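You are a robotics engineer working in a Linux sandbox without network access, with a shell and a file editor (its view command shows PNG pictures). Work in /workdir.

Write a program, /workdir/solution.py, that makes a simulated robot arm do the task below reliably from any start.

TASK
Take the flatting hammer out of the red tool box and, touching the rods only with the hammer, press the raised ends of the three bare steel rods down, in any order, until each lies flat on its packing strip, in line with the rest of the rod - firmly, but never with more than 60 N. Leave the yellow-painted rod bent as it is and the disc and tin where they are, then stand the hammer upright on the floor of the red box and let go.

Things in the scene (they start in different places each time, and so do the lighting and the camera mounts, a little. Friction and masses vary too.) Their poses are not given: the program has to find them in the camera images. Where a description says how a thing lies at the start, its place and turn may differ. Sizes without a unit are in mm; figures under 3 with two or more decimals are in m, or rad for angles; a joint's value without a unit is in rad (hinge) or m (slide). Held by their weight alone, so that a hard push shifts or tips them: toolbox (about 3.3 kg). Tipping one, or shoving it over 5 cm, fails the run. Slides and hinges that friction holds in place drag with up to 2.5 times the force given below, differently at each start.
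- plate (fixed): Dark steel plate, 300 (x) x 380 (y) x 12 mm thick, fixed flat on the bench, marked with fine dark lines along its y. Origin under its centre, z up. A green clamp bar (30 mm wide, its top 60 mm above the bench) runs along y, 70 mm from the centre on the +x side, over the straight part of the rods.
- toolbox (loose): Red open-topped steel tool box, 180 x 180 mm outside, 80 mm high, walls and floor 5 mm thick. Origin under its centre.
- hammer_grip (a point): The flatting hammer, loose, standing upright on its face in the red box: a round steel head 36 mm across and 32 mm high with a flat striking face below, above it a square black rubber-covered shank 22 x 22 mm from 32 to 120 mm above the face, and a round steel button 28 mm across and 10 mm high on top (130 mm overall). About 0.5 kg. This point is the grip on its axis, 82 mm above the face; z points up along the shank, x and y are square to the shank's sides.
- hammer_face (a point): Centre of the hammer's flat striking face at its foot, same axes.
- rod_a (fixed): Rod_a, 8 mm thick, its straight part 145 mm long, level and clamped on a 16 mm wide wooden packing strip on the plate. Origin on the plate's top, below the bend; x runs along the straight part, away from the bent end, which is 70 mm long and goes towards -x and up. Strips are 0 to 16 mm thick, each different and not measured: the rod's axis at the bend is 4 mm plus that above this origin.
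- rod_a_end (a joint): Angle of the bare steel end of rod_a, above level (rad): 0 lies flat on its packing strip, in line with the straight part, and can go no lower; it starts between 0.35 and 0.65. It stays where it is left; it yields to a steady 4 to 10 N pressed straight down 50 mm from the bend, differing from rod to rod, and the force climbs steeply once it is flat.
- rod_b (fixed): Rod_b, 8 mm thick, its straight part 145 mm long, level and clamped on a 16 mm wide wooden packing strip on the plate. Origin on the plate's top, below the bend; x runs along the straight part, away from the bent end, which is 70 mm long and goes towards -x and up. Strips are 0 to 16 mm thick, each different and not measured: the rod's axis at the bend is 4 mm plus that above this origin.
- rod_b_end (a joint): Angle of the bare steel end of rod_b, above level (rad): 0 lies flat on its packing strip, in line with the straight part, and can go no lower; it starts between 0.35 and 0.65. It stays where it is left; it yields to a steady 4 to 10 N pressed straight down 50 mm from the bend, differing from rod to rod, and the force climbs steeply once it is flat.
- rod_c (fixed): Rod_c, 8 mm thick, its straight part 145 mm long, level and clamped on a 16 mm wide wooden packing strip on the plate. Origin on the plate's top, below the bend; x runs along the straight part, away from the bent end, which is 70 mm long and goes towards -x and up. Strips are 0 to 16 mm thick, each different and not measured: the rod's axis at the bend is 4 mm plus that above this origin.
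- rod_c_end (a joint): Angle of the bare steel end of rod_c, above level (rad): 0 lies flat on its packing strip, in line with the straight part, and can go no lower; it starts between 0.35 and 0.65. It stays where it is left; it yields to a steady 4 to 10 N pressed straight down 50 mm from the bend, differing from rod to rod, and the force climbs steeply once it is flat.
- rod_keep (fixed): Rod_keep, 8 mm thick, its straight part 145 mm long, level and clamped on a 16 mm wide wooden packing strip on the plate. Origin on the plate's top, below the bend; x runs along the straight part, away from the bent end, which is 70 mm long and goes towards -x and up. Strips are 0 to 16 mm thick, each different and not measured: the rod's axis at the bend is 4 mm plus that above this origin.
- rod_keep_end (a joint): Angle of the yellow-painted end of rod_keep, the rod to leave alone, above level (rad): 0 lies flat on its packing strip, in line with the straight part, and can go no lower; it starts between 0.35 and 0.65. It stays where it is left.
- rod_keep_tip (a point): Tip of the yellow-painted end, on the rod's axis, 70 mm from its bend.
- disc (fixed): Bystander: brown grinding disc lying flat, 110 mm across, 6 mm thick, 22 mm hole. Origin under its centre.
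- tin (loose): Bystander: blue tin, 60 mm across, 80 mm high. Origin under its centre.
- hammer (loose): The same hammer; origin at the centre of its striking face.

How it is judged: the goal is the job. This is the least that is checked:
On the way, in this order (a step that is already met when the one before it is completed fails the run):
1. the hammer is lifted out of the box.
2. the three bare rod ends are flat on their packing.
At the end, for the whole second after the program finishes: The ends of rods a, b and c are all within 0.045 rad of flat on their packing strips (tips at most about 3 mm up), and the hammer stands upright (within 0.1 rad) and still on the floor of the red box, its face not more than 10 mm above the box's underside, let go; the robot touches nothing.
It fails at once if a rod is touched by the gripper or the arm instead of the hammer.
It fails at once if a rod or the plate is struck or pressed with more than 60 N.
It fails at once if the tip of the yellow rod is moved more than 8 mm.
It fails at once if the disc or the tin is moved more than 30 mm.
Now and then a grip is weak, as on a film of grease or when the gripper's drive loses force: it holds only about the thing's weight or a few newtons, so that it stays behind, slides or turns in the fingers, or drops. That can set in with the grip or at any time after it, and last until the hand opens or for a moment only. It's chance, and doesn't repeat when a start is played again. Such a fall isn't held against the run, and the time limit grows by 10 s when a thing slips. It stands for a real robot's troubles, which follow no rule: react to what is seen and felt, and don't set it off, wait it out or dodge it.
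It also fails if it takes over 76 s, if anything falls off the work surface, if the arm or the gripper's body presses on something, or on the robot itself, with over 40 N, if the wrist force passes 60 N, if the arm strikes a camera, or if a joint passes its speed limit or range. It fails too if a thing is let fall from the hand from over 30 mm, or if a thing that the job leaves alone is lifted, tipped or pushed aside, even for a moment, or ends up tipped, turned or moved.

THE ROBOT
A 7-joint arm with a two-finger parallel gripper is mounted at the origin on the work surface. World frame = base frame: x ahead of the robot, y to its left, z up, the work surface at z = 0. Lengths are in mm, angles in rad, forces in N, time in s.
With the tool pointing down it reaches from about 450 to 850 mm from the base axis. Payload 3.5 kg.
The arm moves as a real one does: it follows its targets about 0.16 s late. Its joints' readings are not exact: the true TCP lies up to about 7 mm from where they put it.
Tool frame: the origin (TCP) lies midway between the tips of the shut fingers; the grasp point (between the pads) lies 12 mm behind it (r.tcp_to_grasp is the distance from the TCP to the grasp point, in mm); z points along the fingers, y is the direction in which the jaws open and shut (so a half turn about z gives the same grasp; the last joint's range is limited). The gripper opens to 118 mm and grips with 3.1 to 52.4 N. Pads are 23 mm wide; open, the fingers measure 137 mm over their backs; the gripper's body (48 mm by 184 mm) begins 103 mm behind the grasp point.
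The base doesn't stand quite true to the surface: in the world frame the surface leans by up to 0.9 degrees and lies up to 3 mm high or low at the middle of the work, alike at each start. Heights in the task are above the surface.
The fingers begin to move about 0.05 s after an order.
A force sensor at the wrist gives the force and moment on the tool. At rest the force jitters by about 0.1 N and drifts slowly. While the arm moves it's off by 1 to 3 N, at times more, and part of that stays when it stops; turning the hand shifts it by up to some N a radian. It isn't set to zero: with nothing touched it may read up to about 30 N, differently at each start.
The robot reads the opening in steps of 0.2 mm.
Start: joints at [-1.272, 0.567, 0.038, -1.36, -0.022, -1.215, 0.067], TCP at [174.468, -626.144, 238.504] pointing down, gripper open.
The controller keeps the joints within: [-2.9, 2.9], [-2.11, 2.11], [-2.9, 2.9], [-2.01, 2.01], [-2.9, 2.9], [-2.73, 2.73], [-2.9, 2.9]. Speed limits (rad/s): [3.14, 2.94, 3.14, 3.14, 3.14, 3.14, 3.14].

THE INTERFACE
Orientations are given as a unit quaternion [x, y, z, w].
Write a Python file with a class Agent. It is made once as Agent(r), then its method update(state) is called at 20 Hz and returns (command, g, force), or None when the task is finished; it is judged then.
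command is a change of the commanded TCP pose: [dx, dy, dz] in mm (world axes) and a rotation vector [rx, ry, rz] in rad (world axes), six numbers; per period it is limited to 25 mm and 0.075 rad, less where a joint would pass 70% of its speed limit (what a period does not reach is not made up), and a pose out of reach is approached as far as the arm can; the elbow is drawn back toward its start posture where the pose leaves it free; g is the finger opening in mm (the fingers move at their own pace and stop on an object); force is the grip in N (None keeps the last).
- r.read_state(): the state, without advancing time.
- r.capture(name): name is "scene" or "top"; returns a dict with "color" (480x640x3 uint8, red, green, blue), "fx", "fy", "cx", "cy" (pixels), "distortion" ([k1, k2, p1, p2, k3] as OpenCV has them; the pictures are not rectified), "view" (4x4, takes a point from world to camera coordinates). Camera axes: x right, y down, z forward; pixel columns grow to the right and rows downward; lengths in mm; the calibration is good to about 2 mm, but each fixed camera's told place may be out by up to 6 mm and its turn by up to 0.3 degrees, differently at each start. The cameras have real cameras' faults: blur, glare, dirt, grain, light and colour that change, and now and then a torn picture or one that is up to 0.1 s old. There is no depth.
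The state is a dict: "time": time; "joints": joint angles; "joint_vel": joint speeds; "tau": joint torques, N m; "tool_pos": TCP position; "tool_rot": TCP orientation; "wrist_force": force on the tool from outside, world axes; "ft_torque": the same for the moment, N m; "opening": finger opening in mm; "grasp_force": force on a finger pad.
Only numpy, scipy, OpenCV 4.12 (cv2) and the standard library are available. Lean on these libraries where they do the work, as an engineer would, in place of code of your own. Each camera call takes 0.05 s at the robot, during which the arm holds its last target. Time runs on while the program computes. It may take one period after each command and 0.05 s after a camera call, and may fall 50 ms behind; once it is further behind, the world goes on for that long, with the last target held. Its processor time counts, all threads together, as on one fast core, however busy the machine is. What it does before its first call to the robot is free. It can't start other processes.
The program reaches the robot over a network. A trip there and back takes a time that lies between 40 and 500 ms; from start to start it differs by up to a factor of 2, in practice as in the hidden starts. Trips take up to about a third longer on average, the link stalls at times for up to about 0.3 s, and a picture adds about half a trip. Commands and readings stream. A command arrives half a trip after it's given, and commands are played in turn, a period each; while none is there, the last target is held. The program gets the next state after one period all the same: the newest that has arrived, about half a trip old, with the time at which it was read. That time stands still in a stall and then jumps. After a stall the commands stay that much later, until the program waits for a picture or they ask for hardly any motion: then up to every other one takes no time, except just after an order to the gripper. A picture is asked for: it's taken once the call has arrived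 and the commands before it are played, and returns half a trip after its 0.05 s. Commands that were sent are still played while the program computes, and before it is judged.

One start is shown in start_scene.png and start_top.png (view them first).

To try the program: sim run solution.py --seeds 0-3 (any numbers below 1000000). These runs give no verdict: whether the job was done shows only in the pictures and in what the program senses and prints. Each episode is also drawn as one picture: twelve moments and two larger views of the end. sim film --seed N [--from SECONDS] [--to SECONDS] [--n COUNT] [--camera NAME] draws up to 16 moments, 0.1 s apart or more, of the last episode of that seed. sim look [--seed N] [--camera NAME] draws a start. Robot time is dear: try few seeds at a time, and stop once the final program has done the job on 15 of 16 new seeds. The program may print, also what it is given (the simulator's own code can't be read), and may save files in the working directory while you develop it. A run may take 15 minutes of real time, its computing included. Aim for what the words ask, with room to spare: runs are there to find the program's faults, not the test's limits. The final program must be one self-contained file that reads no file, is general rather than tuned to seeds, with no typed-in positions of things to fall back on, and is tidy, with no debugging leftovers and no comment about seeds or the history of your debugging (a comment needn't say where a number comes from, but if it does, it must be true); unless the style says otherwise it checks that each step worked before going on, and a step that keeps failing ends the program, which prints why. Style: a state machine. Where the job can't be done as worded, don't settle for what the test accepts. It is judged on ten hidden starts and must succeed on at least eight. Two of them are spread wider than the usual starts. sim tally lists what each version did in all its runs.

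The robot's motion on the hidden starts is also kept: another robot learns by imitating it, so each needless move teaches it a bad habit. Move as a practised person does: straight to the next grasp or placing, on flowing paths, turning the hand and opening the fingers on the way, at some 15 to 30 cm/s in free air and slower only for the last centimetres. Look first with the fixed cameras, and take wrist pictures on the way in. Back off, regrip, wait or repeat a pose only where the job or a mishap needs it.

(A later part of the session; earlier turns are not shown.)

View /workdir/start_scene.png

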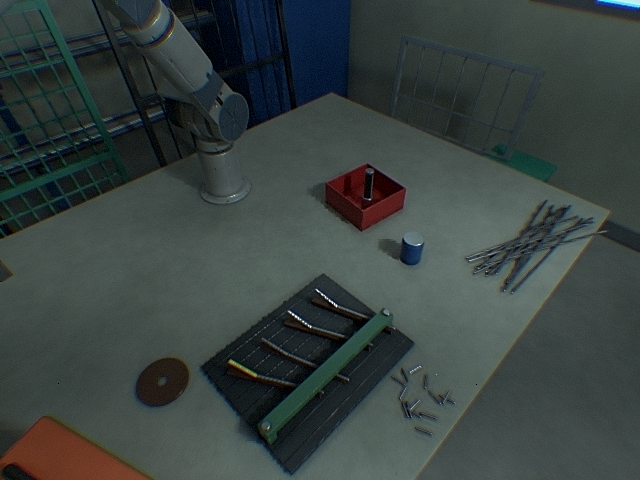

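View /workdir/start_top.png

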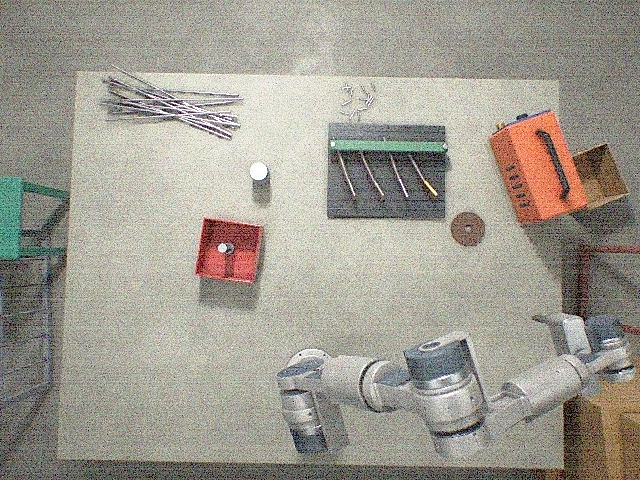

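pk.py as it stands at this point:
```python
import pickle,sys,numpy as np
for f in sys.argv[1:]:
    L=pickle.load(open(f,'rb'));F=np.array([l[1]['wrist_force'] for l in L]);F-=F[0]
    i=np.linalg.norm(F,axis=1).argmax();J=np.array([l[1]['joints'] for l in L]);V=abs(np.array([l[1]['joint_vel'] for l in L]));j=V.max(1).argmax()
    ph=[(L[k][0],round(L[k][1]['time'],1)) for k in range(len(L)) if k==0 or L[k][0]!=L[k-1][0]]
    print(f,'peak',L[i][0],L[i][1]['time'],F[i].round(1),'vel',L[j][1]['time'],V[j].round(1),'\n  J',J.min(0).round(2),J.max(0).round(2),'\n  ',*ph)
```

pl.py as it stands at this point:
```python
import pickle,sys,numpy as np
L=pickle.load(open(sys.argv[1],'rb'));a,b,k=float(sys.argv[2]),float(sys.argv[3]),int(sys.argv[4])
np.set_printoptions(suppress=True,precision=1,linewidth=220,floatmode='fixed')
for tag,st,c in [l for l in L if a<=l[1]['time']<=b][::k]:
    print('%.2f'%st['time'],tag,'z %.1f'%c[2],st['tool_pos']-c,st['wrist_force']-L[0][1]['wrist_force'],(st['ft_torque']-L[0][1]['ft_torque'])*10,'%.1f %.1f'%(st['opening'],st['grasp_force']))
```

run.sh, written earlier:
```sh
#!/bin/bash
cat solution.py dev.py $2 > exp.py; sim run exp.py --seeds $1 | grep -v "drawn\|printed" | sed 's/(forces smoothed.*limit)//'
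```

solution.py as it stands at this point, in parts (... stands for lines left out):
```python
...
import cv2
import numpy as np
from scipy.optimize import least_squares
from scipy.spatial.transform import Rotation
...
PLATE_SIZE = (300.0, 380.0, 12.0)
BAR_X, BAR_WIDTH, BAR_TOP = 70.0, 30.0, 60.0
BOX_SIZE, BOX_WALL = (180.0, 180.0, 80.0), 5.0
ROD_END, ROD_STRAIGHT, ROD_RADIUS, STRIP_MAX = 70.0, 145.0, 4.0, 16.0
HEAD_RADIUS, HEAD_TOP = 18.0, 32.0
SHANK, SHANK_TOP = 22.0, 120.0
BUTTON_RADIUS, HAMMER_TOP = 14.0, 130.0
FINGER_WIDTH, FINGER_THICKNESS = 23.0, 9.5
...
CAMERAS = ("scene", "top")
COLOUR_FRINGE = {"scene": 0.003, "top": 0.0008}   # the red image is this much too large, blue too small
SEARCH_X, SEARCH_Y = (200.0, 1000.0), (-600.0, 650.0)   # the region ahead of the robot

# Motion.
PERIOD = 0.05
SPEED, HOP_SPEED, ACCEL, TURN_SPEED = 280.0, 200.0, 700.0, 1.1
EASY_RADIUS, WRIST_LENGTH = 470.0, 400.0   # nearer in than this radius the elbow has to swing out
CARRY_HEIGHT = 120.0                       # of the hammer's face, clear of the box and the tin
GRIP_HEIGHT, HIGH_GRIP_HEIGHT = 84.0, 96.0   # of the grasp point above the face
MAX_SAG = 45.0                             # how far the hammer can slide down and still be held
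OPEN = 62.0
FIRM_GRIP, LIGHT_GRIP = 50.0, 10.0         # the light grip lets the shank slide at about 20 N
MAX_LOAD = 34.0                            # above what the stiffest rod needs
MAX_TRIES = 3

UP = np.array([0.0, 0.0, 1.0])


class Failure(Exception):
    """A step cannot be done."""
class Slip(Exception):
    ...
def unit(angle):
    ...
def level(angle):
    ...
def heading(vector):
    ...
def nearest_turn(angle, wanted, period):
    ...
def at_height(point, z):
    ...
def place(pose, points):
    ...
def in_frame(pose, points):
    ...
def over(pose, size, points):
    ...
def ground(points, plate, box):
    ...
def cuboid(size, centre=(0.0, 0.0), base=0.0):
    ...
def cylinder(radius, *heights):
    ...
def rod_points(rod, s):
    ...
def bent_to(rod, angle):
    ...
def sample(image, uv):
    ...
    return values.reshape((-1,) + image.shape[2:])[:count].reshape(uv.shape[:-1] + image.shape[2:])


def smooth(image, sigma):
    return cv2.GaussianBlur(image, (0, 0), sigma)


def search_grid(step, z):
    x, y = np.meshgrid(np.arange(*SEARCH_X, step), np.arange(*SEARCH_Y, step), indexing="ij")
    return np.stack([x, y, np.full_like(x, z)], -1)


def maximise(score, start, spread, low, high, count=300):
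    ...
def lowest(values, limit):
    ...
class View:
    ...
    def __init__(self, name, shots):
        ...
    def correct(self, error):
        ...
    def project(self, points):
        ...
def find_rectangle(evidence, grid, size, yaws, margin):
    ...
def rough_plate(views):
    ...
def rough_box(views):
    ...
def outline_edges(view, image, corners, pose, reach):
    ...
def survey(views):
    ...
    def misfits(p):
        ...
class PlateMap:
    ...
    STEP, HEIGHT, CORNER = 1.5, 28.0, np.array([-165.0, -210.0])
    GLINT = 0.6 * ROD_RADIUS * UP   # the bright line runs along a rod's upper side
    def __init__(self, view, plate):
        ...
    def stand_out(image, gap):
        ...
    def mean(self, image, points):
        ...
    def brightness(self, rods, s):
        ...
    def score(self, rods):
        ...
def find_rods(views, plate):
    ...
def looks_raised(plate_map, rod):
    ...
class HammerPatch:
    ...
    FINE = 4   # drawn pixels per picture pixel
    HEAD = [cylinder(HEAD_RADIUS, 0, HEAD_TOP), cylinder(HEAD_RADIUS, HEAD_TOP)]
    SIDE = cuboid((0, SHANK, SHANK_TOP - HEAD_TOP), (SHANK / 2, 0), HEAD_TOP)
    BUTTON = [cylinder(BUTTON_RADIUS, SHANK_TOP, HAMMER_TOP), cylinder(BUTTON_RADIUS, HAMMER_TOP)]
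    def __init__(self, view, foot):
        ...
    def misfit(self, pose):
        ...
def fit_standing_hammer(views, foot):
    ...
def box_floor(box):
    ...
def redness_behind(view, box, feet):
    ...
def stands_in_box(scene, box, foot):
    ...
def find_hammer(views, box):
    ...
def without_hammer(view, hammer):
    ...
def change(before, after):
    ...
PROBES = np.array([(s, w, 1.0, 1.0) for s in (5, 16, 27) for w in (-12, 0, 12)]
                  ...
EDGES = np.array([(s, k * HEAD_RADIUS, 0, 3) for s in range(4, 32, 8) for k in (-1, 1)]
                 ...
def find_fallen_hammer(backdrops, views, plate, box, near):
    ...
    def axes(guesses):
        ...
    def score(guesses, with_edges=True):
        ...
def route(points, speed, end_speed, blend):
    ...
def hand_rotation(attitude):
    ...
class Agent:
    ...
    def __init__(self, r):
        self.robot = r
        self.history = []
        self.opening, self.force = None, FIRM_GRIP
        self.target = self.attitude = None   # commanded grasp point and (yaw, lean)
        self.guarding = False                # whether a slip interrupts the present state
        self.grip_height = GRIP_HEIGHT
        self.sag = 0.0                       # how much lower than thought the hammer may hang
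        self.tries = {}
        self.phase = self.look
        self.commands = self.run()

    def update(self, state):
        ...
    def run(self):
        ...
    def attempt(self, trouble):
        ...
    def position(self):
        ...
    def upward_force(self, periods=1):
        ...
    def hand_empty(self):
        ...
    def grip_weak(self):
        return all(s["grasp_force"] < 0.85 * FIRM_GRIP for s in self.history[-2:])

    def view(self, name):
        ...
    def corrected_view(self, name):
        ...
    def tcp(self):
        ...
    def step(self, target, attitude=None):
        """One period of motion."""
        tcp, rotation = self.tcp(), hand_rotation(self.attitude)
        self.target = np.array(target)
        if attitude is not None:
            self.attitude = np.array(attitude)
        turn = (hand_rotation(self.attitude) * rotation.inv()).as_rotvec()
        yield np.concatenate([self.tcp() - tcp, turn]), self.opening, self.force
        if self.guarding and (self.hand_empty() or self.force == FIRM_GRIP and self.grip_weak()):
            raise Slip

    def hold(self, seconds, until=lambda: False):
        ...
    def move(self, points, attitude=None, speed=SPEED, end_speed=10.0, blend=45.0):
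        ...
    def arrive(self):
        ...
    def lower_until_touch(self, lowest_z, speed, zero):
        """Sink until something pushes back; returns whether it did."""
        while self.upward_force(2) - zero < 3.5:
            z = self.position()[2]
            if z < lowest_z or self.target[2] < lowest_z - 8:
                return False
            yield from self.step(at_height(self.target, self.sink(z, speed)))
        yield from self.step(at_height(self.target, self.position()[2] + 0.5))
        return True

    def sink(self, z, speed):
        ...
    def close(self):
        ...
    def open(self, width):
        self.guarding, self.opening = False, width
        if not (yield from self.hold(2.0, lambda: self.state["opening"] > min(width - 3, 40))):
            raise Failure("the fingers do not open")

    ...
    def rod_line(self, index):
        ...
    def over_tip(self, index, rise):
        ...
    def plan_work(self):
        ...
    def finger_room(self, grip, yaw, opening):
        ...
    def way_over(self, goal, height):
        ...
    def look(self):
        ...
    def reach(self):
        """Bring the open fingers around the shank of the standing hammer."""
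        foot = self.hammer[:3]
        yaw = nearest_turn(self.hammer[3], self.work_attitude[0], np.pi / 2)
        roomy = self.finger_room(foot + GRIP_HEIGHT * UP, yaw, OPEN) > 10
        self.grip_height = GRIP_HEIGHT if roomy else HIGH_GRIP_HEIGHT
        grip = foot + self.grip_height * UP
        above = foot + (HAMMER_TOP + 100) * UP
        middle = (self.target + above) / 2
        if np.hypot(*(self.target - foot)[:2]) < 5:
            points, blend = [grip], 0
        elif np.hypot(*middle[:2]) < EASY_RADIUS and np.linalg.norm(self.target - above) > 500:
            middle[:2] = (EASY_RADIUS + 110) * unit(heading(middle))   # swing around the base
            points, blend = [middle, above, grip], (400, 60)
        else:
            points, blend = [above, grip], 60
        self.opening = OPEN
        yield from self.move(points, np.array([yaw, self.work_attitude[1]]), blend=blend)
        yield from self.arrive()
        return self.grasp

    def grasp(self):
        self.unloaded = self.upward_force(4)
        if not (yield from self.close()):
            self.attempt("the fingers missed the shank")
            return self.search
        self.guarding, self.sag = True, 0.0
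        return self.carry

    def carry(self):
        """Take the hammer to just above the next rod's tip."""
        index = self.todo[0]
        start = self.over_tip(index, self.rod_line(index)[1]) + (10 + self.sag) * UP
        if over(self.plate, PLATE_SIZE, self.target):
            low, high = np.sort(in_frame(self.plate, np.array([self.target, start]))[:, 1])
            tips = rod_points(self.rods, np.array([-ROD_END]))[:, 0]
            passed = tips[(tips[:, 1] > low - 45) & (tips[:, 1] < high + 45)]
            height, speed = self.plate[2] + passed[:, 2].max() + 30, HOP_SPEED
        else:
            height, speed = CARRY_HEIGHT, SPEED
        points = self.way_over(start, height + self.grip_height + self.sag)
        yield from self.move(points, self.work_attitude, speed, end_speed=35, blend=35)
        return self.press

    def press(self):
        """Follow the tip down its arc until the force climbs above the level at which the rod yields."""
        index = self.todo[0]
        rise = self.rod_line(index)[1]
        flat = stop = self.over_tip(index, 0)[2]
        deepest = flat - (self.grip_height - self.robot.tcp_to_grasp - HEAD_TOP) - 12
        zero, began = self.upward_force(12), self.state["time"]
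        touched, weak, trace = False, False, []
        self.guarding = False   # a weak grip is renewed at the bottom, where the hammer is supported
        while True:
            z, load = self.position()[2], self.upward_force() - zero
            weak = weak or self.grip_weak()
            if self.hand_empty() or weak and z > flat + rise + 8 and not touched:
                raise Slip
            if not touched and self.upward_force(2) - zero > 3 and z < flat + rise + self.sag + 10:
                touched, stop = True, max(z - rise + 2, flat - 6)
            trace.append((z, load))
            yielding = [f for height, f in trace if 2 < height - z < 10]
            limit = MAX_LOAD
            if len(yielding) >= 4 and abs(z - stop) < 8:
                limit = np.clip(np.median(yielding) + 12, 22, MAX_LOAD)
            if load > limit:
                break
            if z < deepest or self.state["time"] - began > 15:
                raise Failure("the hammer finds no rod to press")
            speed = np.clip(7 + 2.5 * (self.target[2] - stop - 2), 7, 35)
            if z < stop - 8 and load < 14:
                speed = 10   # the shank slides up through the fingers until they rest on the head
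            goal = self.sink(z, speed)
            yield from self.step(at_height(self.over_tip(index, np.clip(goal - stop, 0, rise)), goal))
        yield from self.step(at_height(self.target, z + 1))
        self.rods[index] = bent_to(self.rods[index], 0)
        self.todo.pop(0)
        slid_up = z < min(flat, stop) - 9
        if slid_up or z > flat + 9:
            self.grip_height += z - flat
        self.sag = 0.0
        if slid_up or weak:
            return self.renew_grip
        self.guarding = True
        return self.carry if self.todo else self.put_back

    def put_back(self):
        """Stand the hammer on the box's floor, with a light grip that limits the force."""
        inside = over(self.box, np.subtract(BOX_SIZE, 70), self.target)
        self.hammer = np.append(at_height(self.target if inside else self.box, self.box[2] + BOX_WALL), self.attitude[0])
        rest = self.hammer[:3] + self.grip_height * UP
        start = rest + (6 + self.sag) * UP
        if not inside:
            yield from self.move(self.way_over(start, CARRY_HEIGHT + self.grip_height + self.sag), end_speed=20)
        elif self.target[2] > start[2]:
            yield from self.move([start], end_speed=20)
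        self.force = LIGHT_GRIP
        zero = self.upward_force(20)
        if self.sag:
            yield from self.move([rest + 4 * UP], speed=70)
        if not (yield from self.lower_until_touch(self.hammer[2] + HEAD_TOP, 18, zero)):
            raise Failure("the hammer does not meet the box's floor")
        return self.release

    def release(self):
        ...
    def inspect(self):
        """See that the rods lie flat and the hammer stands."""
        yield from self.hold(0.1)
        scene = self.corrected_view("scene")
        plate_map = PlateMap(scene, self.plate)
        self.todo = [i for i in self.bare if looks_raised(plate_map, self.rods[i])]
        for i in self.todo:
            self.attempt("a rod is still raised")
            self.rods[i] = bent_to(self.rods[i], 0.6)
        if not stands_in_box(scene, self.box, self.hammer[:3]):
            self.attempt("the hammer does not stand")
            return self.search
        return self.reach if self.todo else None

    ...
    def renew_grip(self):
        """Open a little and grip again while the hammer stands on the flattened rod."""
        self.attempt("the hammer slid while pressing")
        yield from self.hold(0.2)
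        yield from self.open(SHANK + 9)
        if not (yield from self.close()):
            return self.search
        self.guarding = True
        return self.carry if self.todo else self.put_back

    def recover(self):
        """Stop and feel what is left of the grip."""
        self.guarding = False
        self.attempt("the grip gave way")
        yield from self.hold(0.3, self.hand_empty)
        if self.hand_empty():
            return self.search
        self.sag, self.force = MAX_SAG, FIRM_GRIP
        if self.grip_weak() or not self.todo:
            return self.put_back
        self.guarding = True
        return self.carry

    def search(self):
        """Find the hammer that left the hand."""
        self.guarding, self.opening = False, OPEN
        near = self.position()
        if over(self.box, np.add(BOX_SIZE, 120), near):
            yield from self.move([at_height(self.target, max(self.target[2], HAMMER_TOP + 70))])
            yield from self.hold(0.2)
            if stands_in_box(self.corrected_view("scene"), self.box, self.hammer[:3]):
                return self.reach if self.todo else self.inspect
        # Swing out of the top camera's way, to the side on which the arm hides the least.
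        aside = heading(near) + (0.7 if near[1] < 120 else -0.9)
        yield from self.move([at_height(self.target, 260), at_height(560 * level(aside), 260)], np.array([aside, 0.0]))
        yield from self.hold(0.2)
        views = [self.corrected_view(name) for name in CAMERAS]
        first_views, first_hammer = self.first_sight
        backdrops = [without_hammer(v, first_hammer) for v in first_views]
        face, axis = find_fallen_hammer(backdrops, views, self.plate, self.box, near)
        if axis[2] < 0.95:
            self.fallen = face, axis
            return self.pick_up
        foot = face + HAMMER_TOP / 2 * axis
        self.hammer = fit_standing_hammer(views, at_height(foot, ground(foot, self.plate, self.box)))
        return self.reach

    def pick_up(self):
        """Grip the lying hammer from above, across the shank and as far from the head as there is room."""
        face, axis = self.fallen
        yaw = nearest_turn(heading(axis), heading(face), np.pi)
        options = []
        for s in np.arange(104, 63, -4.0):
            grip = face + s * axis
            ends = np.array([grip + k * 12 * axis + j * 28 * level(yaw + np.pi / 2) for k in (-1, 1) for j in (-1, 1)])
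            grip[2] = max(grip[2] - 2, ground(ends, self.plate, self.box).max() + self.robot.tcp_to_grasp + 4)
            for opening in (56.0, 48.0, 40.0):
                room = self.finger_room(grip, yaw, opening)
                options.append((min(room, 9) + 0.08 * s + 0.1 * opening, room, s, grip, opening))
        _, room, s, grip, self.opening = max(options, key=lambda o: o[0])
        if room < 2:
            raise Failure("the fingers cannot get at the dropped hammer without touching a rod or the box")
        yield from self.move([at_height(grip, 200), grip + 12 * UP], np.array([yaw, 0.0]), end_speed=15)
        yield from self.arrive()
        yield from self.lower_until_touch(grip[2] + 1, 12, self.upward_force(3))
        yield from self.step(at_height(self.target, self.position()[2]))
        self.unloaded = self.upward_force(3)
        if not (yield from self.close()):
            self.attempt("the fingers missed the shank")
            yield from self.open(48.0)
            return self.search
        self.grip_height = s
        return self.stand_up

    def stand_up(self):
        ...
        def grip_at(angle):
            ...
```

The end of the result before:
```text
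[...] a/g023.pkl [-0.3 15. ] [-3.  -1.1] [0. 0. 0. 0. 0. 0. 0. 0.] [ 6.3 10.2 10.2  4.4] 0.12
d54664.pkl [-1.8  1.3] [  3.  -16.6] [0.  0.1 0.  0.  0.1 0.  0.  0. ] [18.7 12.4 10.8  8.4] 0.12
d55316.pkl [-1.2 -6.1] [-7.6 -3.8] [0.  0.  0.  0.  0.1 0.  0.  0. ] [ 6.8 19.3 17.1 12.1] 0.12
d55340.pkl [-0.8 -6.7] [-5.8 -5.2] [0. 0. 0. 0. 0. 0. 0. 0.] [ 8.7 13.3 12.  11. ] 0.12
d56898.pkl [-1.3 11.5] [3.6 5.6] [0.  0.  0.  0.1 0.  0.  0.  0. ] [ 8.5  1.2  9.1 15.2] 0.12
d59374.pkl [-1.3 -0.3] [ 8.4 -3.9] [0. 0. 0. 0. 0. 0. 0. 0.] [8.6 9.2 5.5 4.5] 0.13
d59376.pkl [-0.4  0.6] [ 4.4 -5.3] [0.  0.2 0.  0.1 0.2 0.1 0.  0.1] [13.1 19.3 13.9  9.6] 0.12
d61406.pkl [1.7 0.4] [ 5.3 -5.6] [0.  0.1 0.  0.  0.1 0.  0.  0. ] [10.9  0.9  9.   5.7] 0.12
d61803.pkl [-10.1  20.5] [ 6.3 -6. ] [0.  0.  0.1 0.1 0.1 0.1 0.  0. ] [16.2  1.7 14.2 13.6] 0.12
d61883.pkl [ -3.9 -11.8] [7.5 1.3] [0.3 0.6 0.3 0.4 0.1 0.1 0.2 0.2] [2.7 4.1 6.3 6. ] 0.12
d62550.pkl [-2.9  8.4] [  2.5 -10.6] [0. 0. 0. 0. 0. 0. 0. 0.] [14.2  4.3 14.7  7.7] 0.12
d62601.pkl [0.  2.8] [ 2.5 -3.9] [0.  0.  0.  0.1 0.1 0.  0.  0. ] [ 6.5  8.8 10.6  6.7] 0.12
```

```bash
cd /workdir; for s in 11 36 6 10; do ./run.sh $s; done; python3 pk.py logs/p*.pkl | grep peak
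```

```text
seed 11: ran (26.98 s, 0.4 s of it while the program computed)
  peaks : {'wrist_N': 34.45, 'joint_speed': 0.23}
    Done: three rods pressed flat, the hammer stands in the box.
    logs/p32792.pkl reach 0.0 grasp 6.8 carry 7.4 press 9.6 carry 12.2 press 13.2 carry 15.8 press 16.7 put_back 19.8 release 23.8 inspect 24.9 end 25.0
    lean 0.22 j3 0.55 j4 2.00 j7 0.90 grip 84
1 run
seed 36: ran (27.0 s, 0.38 s of it while the program computed)
  peaks : {'wrist_N': 32.34, 'joint_speed': 0.18}
    Done: three rods pressed flat, the hammer stands in the box.
    logs/p34105.pkl reach 0.0 grasp 6.7 carry 7.3 press 9.3 carry 11.9 press 13.0 carry 16.1 press 16.9 put_back 19.6 release 23.6 inspect 24.8 end 24.9
    lean 0.00 j3 0.47 j4 1.92 j7 1.12 grip 84
1 run
seed 6: ran (25.82 s, 0.38 s of it while the program computed)
  peaks : {'wrist_N': 36.72, 'joint_speed': 0.39}
    Done: three rods pressed flat, the hammer stands in the box.
    logs/p36070.pkl reach 0.0 grasp 5.9 carry 6.4 press 8.3 carry 11.1 press 12.0 carry 14.9 press 16.3 put_back 18.6 release 22.5 inspect 23.8 end 23.8
    lean 0.00 j3 0.26 j4 1.91 j7 0.94 grip 84
1 run
seed 10: ran (27.03 s, 0.42 s of it while the program computed)
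  peaks : {'wrist_N': 25.53, 'joint_speed': 0.26}
    Done: three rods pressed flat, the hammer stands in the box.
    logs/p38410.pkl reach 0.0 grasp 6.1 carry 6.8 press 9.1 carry 12.8 press 14.2 carry 16.8 press 17.7 put_back 20.3 release 24.1 inspect 25.2 end 25.3
    lean 0.00 j3 0.23 j4 2.00 j7 0.76 grip 84
1 run
logs/p32792.pkl peak carry 16.05 [-3.9  1.2 35. ] vel 8.9333 [0.3 0.2 0.2 0.4 0.1 0.2 0.7] 
logs/p34105.pkl peak carry 12.1917 [-5.6 -1.8 31.9] vel 8.1417 [0.1 0.3 0.1 0.3 0.2 0.6 0.3] 
logs/p36070.pkl peak carry 11.2 [-6.4 -0.7 37.6] vel 7.5 [0.5 0.1 0.  0.2 0.  0.  1.2] 
logs/p38410.pkl peak carry 12.9583 [-3.6 -0.4 25.8] vel 8.0167 [0.6 0.1 0.  0.2 0.  0.1 0.8]
```

```bash
cd /workdir; sed -i 's/EASY_RADIUS, WRIST_LENGTH = 470.0, 400.0/EASY_RADIUS, WRIST_LENGTH = 485.0, 400.0/; s/(EASY_RADIUS + 110)/(EASY_RADIUS + 95)/' solution.py
cat > f_drop.py <<'E'


_B=Agent
class Agent(_B):
    t0=None
    def fault(s,st,out):
        if s.t0 is None and s.last=='carry':
            s.t0=st['time']+np.random.default_rng(int(s.plate[0])).uniform(.55,2.0)
        if s.t0 and s.t0<st['time']<s.t0+.3: return out[0],24.,out[2]
        return out
    def pick_up(s):
        print('fallen',np.round(s.fallen,2).tolist()); return (yield from _B.pick_up(s))
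E
./run.sh 37-40 f_drop.py
```

```text
seed 37: ran (16.71 s, 0.42 s of it while the program computed)
  peaks : {'wrist_N': 7.7, 'joint_speed': 0.16}
    8.7 s: the grip gave way
    Stopped in state 'put_back': the hammer does not meet the box's floor.
    logs/p34486.pkl reach 0.0 grasp 6.5 carry 7.0 recover 8.7 put_back 9.0
    lean 0.00 j3 0.42 j4 1.77 j7 0.36 grip 84
seed 38: ran (33.19 s, 0.81 s of it while the program computed)
  peaks : {'wrist_N': 35.78, 'joint_speed': 0.27}
    8.2 s: the grip gave way
    Done: three rods pressed flat, the hammer stands in the box.
    logs/p32486.pkl reach 0.0 grasp 5.7 carry 6.1 recover 8.2 search 8.4 reach 10.7 grasp 14.3 carry 14.8 press 15.6 carry 17.9 press 19.3 carry 22.2 press 23.1 put_back 26.1 release 30.1 inspect 31.2 end 31.3
    lean 0.04 j3 0.31 j4 2.00 j7 1.19 grip 84
seed 39: ran (25.98 s, 0.42 s of it while the program computed)
  peaks : {'wrist_N': 59.37, 'joint_speed': 0.19}
    9.2 s: the grip gave way
    Done: three rods pressed flat, the hammer stands in the box.
    logs/p35615.pkl reach 0.0 grasp 6.5 carry 7.0 press 9.1 recover 9.2 carry 9.5 press 10.2 carry 12.3 press 13.3 carry 16.2 press 17.1 put_back 19.6 release 23.0 inspect 23.9 end 24.0
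    lean 0.01 j3 0.42 j4 1.92 j7 0.74 grip 123
seed 40: ran (16.98 s, 0.42 s of it while the program computed)
  peaks : {'wrist_N': 5.59, 'joint_speed': 0.26}
    8.0 s: the grip gave way
    Stopped in state 'put_back': the hammer does not meet the box's floor.
    logs/p34732.pkl reach 0.0 grasp 6.0 carry 6.5 recover 8.0 put_back 8.3
    lean 0.00 j3 0.25 j4 1.99 j7 1.07 grip 96
4 run
```

```bash
cd /workdir; python3 pk.py logs/p35615.pkl | head -1; python3 pl.py logs/p35615.pkl 8.9 12.9 1 | cut -c1-110
```

```text
logs/p35615.pkl peak carry 12.4417 [ 4.2  1.7 60.5] vel 20.6667 [0.5 0.  0.1 0.  0.  0.  0.6] 
8.94 carry z 150.2 [12.0 47.8 43.9] [-1.1 -0.2 -4.0] [-1.7 -0.1  3.3] 21.5 49.9
8.97 carry z 147.2 [10.1 39.7 46.7] [ 0.0  0.3 -3.8] [-1.8  0.0  3.4] 21.5 49.9
9.04 carry z 146.9 [ 6.8 24.9 45.8] [-0.6 -0.8 -2.7] [-2.1  0.0  3.4] 21.5 49.9
9.09 press z 146.9 [ 4.8 15.2 43.3] [-1.7 -1.0 -2.4] [-2.5  0.1  3.4] 21.5 49.9
9.14 press z 146.9 [ 3.2  7.7 39.8] [-2.1 -1.8 -2.9] [-3.2  0.4  3.3] 21.5 49.9
9.18 press z 146.9 [ 2.5  3.6 36.3] [-1.5 -0.8  0.8] [-2.4 -0.0  3.4] 23.0 0.2
9.23 recover z 146.9 [ 2.2  0.7 31.0] [-0.0 -0.7  0.3] [-1.6 -0.1  3.4] 23.6 0.0
9.29 recover z 146.9 [ 2.2 -0.9 24.0] [ 2.0 -1.6 12.0] [-4.2 -5.7  3.3] 23.9 5.2
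9.34 recover z 146.9 [ 3.4 -1.5 18.7] [ 2.5 -0.9 12.3] [-4.6 -6.5  3.5] 23.9 5.2
9.39 recover z 146.9 [ 3.1 -1.7 13.7] [0.1 0.6 2.8] [-1.9 -0.1  3.4] 23.9 1.4
9.43 recover z 146.9 [ 1.8 -1.2 10.0] [-1.3  3.1 13.4] [8.2 5.3 3.4] 22.1 47.4
9.48 recover z 146.9 [ 1.0 -1.0  7.2] [-2.7  2.5 14.1] [9.5 7.1 3.5] 21.7 47.3
9.54 carry z 148.7 [ 1.0 -1.0  4.0] [-2.3  2.7 14.1] [9.2 6.8 3.6] 21.7 47.2
9.59 carry z 152.2 [ 1.2 -0.9 -0.0] [-2.1  3.0 14.1] [8.8 6.4 3.7] 21.7 47.2
9.63 carry z 157.4 [ 1.4 -0.9 -5.4] [-2.4  3.0 14.3] [8.6 6.3 3.5] 21.7 47.2
9.68 carry z 164.4 [  1.5  -1.1 -12.4] [-2.5  2.8 14.1] [8.7 6.1 3.6] 21.7 47.2
9.74 carry z 173.2 [  1.5  -1.4 -21.1] [-2.4  2.6 13.7] [8.4 5.8 3.6] 21.7 47.2
9.79 carry z 182.8 [  1.5  -1.6 -30.7] [-2.1  2.6 12.9] [7.7 5.4 3.7] 21.7 47.2
9.84 carry z 191.4 [  1.6  -1.7 -39.4] [-2.0  2.8 12.5] [7.6 5.3 3.6] 21.7 47.2
9.89 carry z 199.2 [  1.6  -1.8 -47.1] [-1.8  2.7 12.2] [7.3 5.0 3.6] 21.7 47.2
9.94 carry z 206.0 [  1.6  -1.9 -53.9] [-1.8  2.8 11.7] [7.2 5.1 3.6] 21.7 47.2
9.99 carry z 204.0 [  1.6  -2.1 -51.9] [-1.7  2.6 11.2] [6.9 4.7 3.6] 21.7 47.2
10.04 carry z 199.1 [  1.2  -2.3 -46.9] [-0.3  2.1  8.0] [5.5 2.2 3.6] 21.7 47.2
10.09 carry z 195.1 [ -1.3  -2.7 -42.1] [ 1.1 -0.3 -5.9] [-1.3 -2.0  3.3] 21.7 47.4
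10.14 carry z 192.2 [ -3.7  -3.1 -35.7] [-1.0 -0.1 -6.6] [-0.8  0.6  3.4] 21.7 47.4
10.19 carry z 191.9 [ -4.0  -3.1 -28.9] [-0.9 -0.6 -6.0] [-1.6  0.8  3.3] 21.7 47.4
10.22 press z 190.2 [ -3.7  -3.1 -21.8] [ 0.3 -0.3 -4.7] [-1.6  0.5  3.4] 21.7 47.4
10.28 press z 188.4 [-3.0 -2.9 -9.9] [-0.7  0.1 -4.6] [-1.4 -0.2  3.3] 21.7 47.4
10.34 press z 186.7 [-2.5 -2.7  1.7] [ 0.2 -0.3 -4.0] [-1.0 -0.5  3.4] 21.7 47.4
10.39 press z 184.9 [-1.9 -2.6 10.5] [-0.8 -0.7 -2.8] [-0.8 -0.4  3.4] 21.7 47.4
10.43 press z 184.2 [-1.3 -2.6 14.7] [-0.8 -0.5 -2.6] [-1.1 -0.4  3.5] 21.7 47.4
10.47 press z 184.2 [-0.9 -2.5 15.7] [ 0.5 -0.3 -2.9] [-1.6 -1.3  3.3] 21.7 47.4
10.47 press z 184.2 [-0.9 -2.5 15.7] [ 0.5 -0.3 -2.9] [-1.6 -1.3  3.3] 21.7 47.4
10.47 press z 184.2 [-0.9 -2.5 15.7] [ 0.5 -0.3 -2.9] [-1.6 -1.3  3.3] 21.7 47.4
10.47 press z 184.2 [-0.9 -2.5 15.7] [ 0.5 -0.3 -2.9] [-1.6 -1.3  3.3] 21.7 47.4
10.69 press z 182.5 [ 2.0 -0.6 12.9] [ 0.9 -0.1 -4.3] [-1.3 -1.1  3.4] 21.7 47.4
10.74 press z 180.7 [ 1.9 -0.4 12.3] [ 0.6  0.8 -4.4] [-0.7 -0.8  3.4] 21.7 47.4
10.78 press z 179.0 [ 1.4 -0.3 12.1] [-0.2 -0.1 -3.4] [-0.6 -0.6  3.3] 21.7 47.4
10.82 press z 177.2 [ 1.0 -0.3 12.0] [-0.2  0.2 -4.2] [-0.8 -0.1  3.3] 21.7 47.4
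10.89 press z 175.5 [ 0.4 -0.3 11.4] [-0.1  0.3 -4.1] [-1.1 -0.0  3.4] 21.7 47.4
10.94 press z 173.7 [ 0.2 -0.2 12.2] [-0.4  0.5 -4.2] [-1.0  0.0  3.4] 21.7 47.4
10.98 press z 172.0 [ 0.3 -0.1 13.5] [-0.5  0.2 -3.8] [-1.0 -0.1  3.4] 21.7 47.4
11.04 press z 170.2 [ 0.5 -0.0 14.3] [-0.2 -0.0 -3.8] [-0.9 -0.3  3.4] 21.7 47.4
11.07 press z 169.0 [ 0.5 -0.0 14.7] [-0.7  0.4 -3.6] [-0.8 -0.5  3.5] 21.7 47.4
11.13 press z 167.3 [ 0.4 -0.2 14.7] [-0.1  0.1 -4.6] [-0.5 -0.3  3.3] 21.7 47.4
11.19 press z 165.5 [ 0.3 -0.6 14.4] [ 0.0 -0.5 -4.2] [-0.9 -0.4  3.4] 21.7 47.4
11.24 press z 163.8 [ 0.2 -0.9 14.4] [-0.2  0.3 -4.4] [-1.1 -0.1  3.4] 21.7 47.4
11.29 press z 162.0 [ 0.2 -1.0 14.3] [-0.1  0.4 -3.9] [-0.9 -0.1  3.4] 21.7 47.4
11.34 press z 160.3 [ 0.2 -1.1 14.2] [-0.2 -0.0 -4.7] [-1.0 -0.1  3.4] 21.7 47.4
11.39 press z 158.5 [ 0.2 -1.2 14.3] [-0.5 -0.7 -4.5] [-0.8 -0.2  3.4] 21.7 47.4
11.44 press z 156.8 [ 0.2 -1.3 14.4] [ 0.6 -0.4 -4.4] [-1.5 -0.5  3.4] 21.7 47.4
11.48 press z 155.1 [ 0.2 -1.0 14.8] [ 0.3 -0.5 -4.4] [-0.8 -0.2  3.4] 21.7 47.4
11.54 press z 153.3 [ 0.1 -0.8 14.6] [-0.3  0.0 -3.7] [-0.8 -0.2  3.4] 21.7 47.4
11.59 press z 151.6 [ 0.1 -0.8 14.6] [-0.3  0.1 -3.5] [-0.8 -0.2  3.4] 21.7 47.4
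11.63 press z 150.0 [ 0.1 -0.7 14.8] [-0.4 -0.0 -4.0] [-0.9 -0.3  3.3] 21.7 47.4
11.69 press z 148.2 [ 0.1 -0.7 14.4] [ 0.4  0.3 -3.8] [-0.9 -0.2  3.4] 21.7 47.4
11.74 press z 146.5 [ 0.1 -0.7 14.4] [-0.1  0.1 -3.8] [-0.9 -0.3  3.3] 21.7 47.4
11.79 press z 144.7 [ 0.0 -0.6 14.4] [-0.4  0.1 -4.1] [-0.9 -0.2  3.3] 21.7 47.4
11.84 press z 143.0 [ 0.0 -0.5 14.4] [-0.1 -0.3 -4.1] [-0.8 -0.2  3.3] 21.7 47.4
11.88 press z 141.2 [ 0.0 -0.4 14.7] [-0.7  0.9 -3.6] [-0.9 -0.2  3.5] 21.7 47.4
11.93 press z 139.5 [ 0.0 -0.2 14.8] [-0.8 -0.0 -3.9] [-0.8 -0.2  3.3] 21.7 47.4
11.98 press z 137.9 [ 0.1 -0.2 14.8] [-0.7  0.5  6.4] [-0.2  0.9  3.3] 21.7 47.6
12.04 press z 136.9 [ 1.2 -0.3 14.7] [-0.7  1.3 13.5] [2.4 2.0 3.4] 21.7 47.5
12.07 press z 136.2 [ 2.0 -0.2 14.7] [-0.8  1.0 14.0] [2.6 1.7 3.4] 21.7 47.5
12.14 press z 134.5 [ 5.2  1.5 14.6] [-0.7  0.9 22.5] [2.8 1.5 3.3] 21.7 47.7
12.18 press z 134.2 [ 5.8  1.4 14.0] [-1.2  1.9 34.6] [5.9 2.5 3.4] 21.7 47.8
12.24 press z 133.6 [ 7.5  1.5 13.8] [-0.8  2.5 43.8] [7.5 1.0 3.3] 21.5 47.9
12.29 press z 147.7 [ 9.0  1.5 -1.0] [ 0.8  1.7 49.4] [ 5.4 -3.4  3.1] 21.7 48.2
12.34 carry z 149.5 [10.7  1.4 -3.5] [ 1.8  1.8 54.3] [ 6.3 -5.7  3.1] 21.7 48.2
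12.39 carry z 153.0 [12.0  1.3 -7.7] [ 3.4  0.4 53.5] [  2.0 -10.8   3.1] 21.5 48.4
12.44 carry z 158.2 [ 13.0   1.0 -13.6] [ 4.2  1.7 60.5] [  4.1 -13.3   3.2] 21.5 48.4
12.49 carry z 165.2 [ 11.6   0.3 -22.3] [10.2 -0.5  8.1] [ -5.4 -11.0   3.7] 21.5 48.2
12.54 carry z 174.0 [  6.8  -0.2 -33.9] [ 1.4  0.5 42.2] [-0.8 -8.1  3.4] 21.3 49.6
12.59 carry z 183.7 [  6.1   1.4 -43.9] [ 2.8  0.6 31.8] [-0.6 -6.7  3.6] 21.1 49.3
12.64 carry z 191.6 [  3.4   7.1 -51.0] [ 1.8 -2.9  0.3] [-11.6  -6.7   3.9] 21.1 49.2
12.69 carry z 196.1 [ -1.1  15.6 -54.0] [ 0.1 -0.2 -4.7] [-3.9  0.3  3.4] 21.1 48.5
12.74 carry z 198.1 [ -5.7  25.4 -53.5] [-1.5 -0.4 -6.0] [-2.3  1.9  3.4] 21.1 48.4
12.79 carry z 198.6 [ -8.4  35.7 -49.7] [-1.4  0.8 -5.7] [-1.1  1.5  3.4] 21.1 48.4
12.83 carry z 198.6 [ -8.9  46.2 -44.3] [-0.2  1.1 -5.2] [-0.8 -0.0  3.4] 21.1 48.4
12.87 carry z 198.4 [ -9.0  55.7 -39.1] [ 0.6  0.3 -4.6] [-0.6 -0.9  3.4] 21.1 48.4
```

```bash
cd /workdir; python3 - <<'E'
s=open('solution.py').read()
def rep(a,b,n=1):
    global s
    assert s.count(a)>=1,a
    s=s.replace(a,b)
rep('''        self.guarding = False                # whether a slip interrupts the present state
''','''        self.alarm = None                    # a test that interrupts the present state with a Slip
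''')
rep('''        if self.guarding and (self.hand_empty() or self.force == FIRM_GRIP and self.grip_weak()):
''','''        if self.alarm and self.alarm():
''')
rep('''        return all(s["grasp_force"] < 0.85 * FIRM_GRIP for s in self.history[-2:])''','''        return self.hand_empty() or all(s["grasp_force"] < 0.85 * FIRM_GRIP for s in self.history[-2:])''')
rep("self.guarding, self.opening = False, width","self.alarm, self.opening = None, width")
rep("        self.unloaded = self.upward_force(4)\n","")
rep("        self.unloaded = self.upward_force(3)\n","")
rep("self.guarding, self.sag = True, 0.0","self.alarm, self.sag = self.grip_weak, 0.0")
rep("(10 + self.sag) * UP\n        if over","10 * UP\n        if over")
rep("height + self.grip_height + self.sag)\n        yield from self.move(points, self.work_attitude, speed, end_speed=35","height + self.grip_height)\n        yield from self.move(points, self.work_attitude, speed, end_speed=PRESS_SPEED")
rep("self.guarding = False   # a weak","self.alarm = self.hand_empty   # a weak")
rep("if self.hand_empty() or weak and z > flat + rise + 8 and not touched:","if weak and not touched and z > flat + rise + 8:")
rep(" and z < flat + rise + self.sag + 10:",":")
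rep("np.clip(7 + 2.5 * (self.target[2] - stop - 2), 7, 35)","np.clip(SEAT_SPEED + 2.5 * (self.target[2] - stop - 2), SEAT_SPEED, PRESS_SPEED)")
rep("MAX_TRIES = 3","PRESS_SPEED, SEAT_SPEED = 25.0, 7.0        # while the rod yields, and as it comes flat\nMAX_TRIES = 3")
rep('''        self.sag = 0.0
        if slid_up or weak:
            return self.renew_grip
        self.guarding = True
''','''        if slid_up or weak:
            return self.renew_grip
        self.alarm = self.grip_weak
''')
rep('''        self.force = LIGHT_GRIP
        zero = self.upward_force(20)
        if self.sag:
            yield from self.move([rest + 4 * UP], speed=70)
        if not (yield from self.lower_until_touch(self.hammer[2] + HEAD_TOP, 18, zero)):
''','''        self.alarm, self.force = self.hand_empty, LIGHT_GRIP
        speed = 40 if self.sag else 18
        if not (yield from self.lower_until_touch(self.hammer[2] + HEAD_TOP, speed, self.upward_force(20))):
''')
rep('''        rest = self.hammer[:3] + self.grip_height * UP
        start = rest + (6 + self.sag) * UP
''','''        start = self.hammer[:3] + (self.grip_height + self.sag + 6) * UP
''')
rep("zero < 3.5:","zero < 4.5:")
rep('''            return self.search
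        self.guarding = True
''','''            return self.search
        self.alarm = self.grip_weak
''')
a=s.index('        """Stop and feel what');b=s.index('    def search')
s=s[:a]+'''        """Stop and feel what is left of the grip; a hammer still held is stood in the box to grip it anew."""
        self.alarm = None
        if not (yield from self.hold(0.3, self.hand_empty)):
            self.attempt("the grip gave way")
            self.alarm, self.sag = self.hand_empty, MAX_SAG
            return self.put_back
        self.attempt("the hammer left the hand")
        return self.search

'''+s[b:]
rep("self.guarding, self.opening = False, OPEN","self.alarm, self.opening = None, OPEN")
rep("        self.guarding = True\n        yield from self.move([at_height(self.target, height)]","        self.alarm = self.hand_empty\n        yield from self.move([at_height(self.target, height)]")
assert 'guarding' not in s
open('solution.py','w').write(s)
E
./run.sh 37-40 f_drop.py
```

```text
seed 37: ran (69.78 s, 2.1 s of it while the program computed)
  peaks : {'wrist_N': 11.52, 'joint_speed': 0.37}
    9.0 s: the grip gave way
    9.0 s: the hammer left the hand
    fallen [[515.09, 104.88, 22.55], [-0.85, -0.53, -0.08]]
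    22.7 s: the hammer left the hand
    fallen [[555.89, 385.73, 12.38], [0.65, 0.58, 0.5]]
    33.4 s: the fingers missed the shank
    fallen [[555.23, 386.51, 11.96], [0.66, 0.55, 0.51]]
    44.6 s: the fingers missed the shank
    fallen [[555.57, 385.62, 12.38], [0.65, 0.57, 0.5]]
    56.5 s: the fingers missed the shank
    fallen [[555.59, 386.49, 12.89], [0.68, 0.52, 0.52]]
    68.3 s: the fingers missed the shank
    Stopped in state 'pick_up': the fingers missed the shank, again and again.
    logs/p34486.pkl reach 0.0 grasp 6.5 carry 6.9 recover 8.7 put_back 9.0 search 9.0 pick_up 11.2 stand_up 16.8 search 22.7 pick_up 27.1 search 33.8 pick_up 38.5 search 44.9 pick_up 49.6 search 57.1 pick_up 61.8
    lean 0.00 j3 0.86 j4 2.00 j7 1.17 grip 104
seed 38: ran (34.52 s, 0.85 s of it while the program computed)
  peaks : {'wrist_N': 30.22, 'joint_speed': 0.32}
    8.4 s: the hammer left the hand
    Done: three rods pressed flat, the hammer stands in the box.
    logs/p32486.pkl reach 0.0 grasp 5.7 carry 6.1 recover 8.2 search 8.4 reach 10.7 grasp 14.4 carry 14.8 press 15.7 carry 18.6 press 20.0 carry 23.1 press 24.1 put_back 27.5 release 31.5 inspect 32.6 end 32.7
    lean 0.04 j3 0.32 j4 2.00 j7 1.20 grip 84
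seed 39: ran (28.56 s, 0.42 s of it while the program computed)
  peaks : {'wrist_N': 37.55, 'joint_speed': 0.19}
    9.7 s: the hammer slid while pressing
    Done: three rods pressed flat, the hammer stands in the box.
    logs/p35615.pkl reach 0.0 grasp 6.5 carry 7.0 press 9.1 renew_grip 9.7 carry 10.8 press 11.7 carry 16.6 press 17.6 put_back 21.3 release 25.3 inspect 26.3 end 26.4
    lean 0.01 j3 0.42 j4 1.91 j7 0.74 grip 128
seed 40: ran (79.98 s, 1.78 s of it while the program computed)
  peaks : {'wrist_N': 10.14, 'joint_speed': 0.41}
    8.3 s: the grip gave way
    8.4 s: the hammer left the hand
    fallen [[512.16, 49.41, 16.55], [-0.94, 0.34, 0.06]]
    24.5 s: the fingers missed the shank
    fallen [[481.14, 309.14, 28.08], [-0.77, -0.63, -0.04]]
    42.2 s: the fingers missed the shank
    fallen [[483.33, 304.15, 26.41], [-0.79, -0.62, -0.05]]
    60.5 s: the fingers missed the shank
    fallen [[480.46, 299.62, 29.13], [-0.8, -0.6, -0.06]]
    78.5 s: the fingers missed the shank
    Stopped in state 'grasp': the fingers missed the shank, again and again.
    logs/p34732.pkl reach 0.0 grasp 6.0 carry 6.5 recover 8.0 put_back 8.3 search 8.4 pick_up 10.6 stand_up 16.0 release 23.4 grasp 23.9 search 24.5 pick_up 28.7 stand_up 34.6 release 41.4 grasp 41.7 search 42.2 pick_up 46.4 stand_up 52.8 release 59.3 grasp 59.9 search 60.5 pick_up 64.8 stand_up 71.0 release 77.6 grasp 78.0
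    lean 0.00 j3 1.05 j4 2.00 j7 1.16 grip 96
4 run
```

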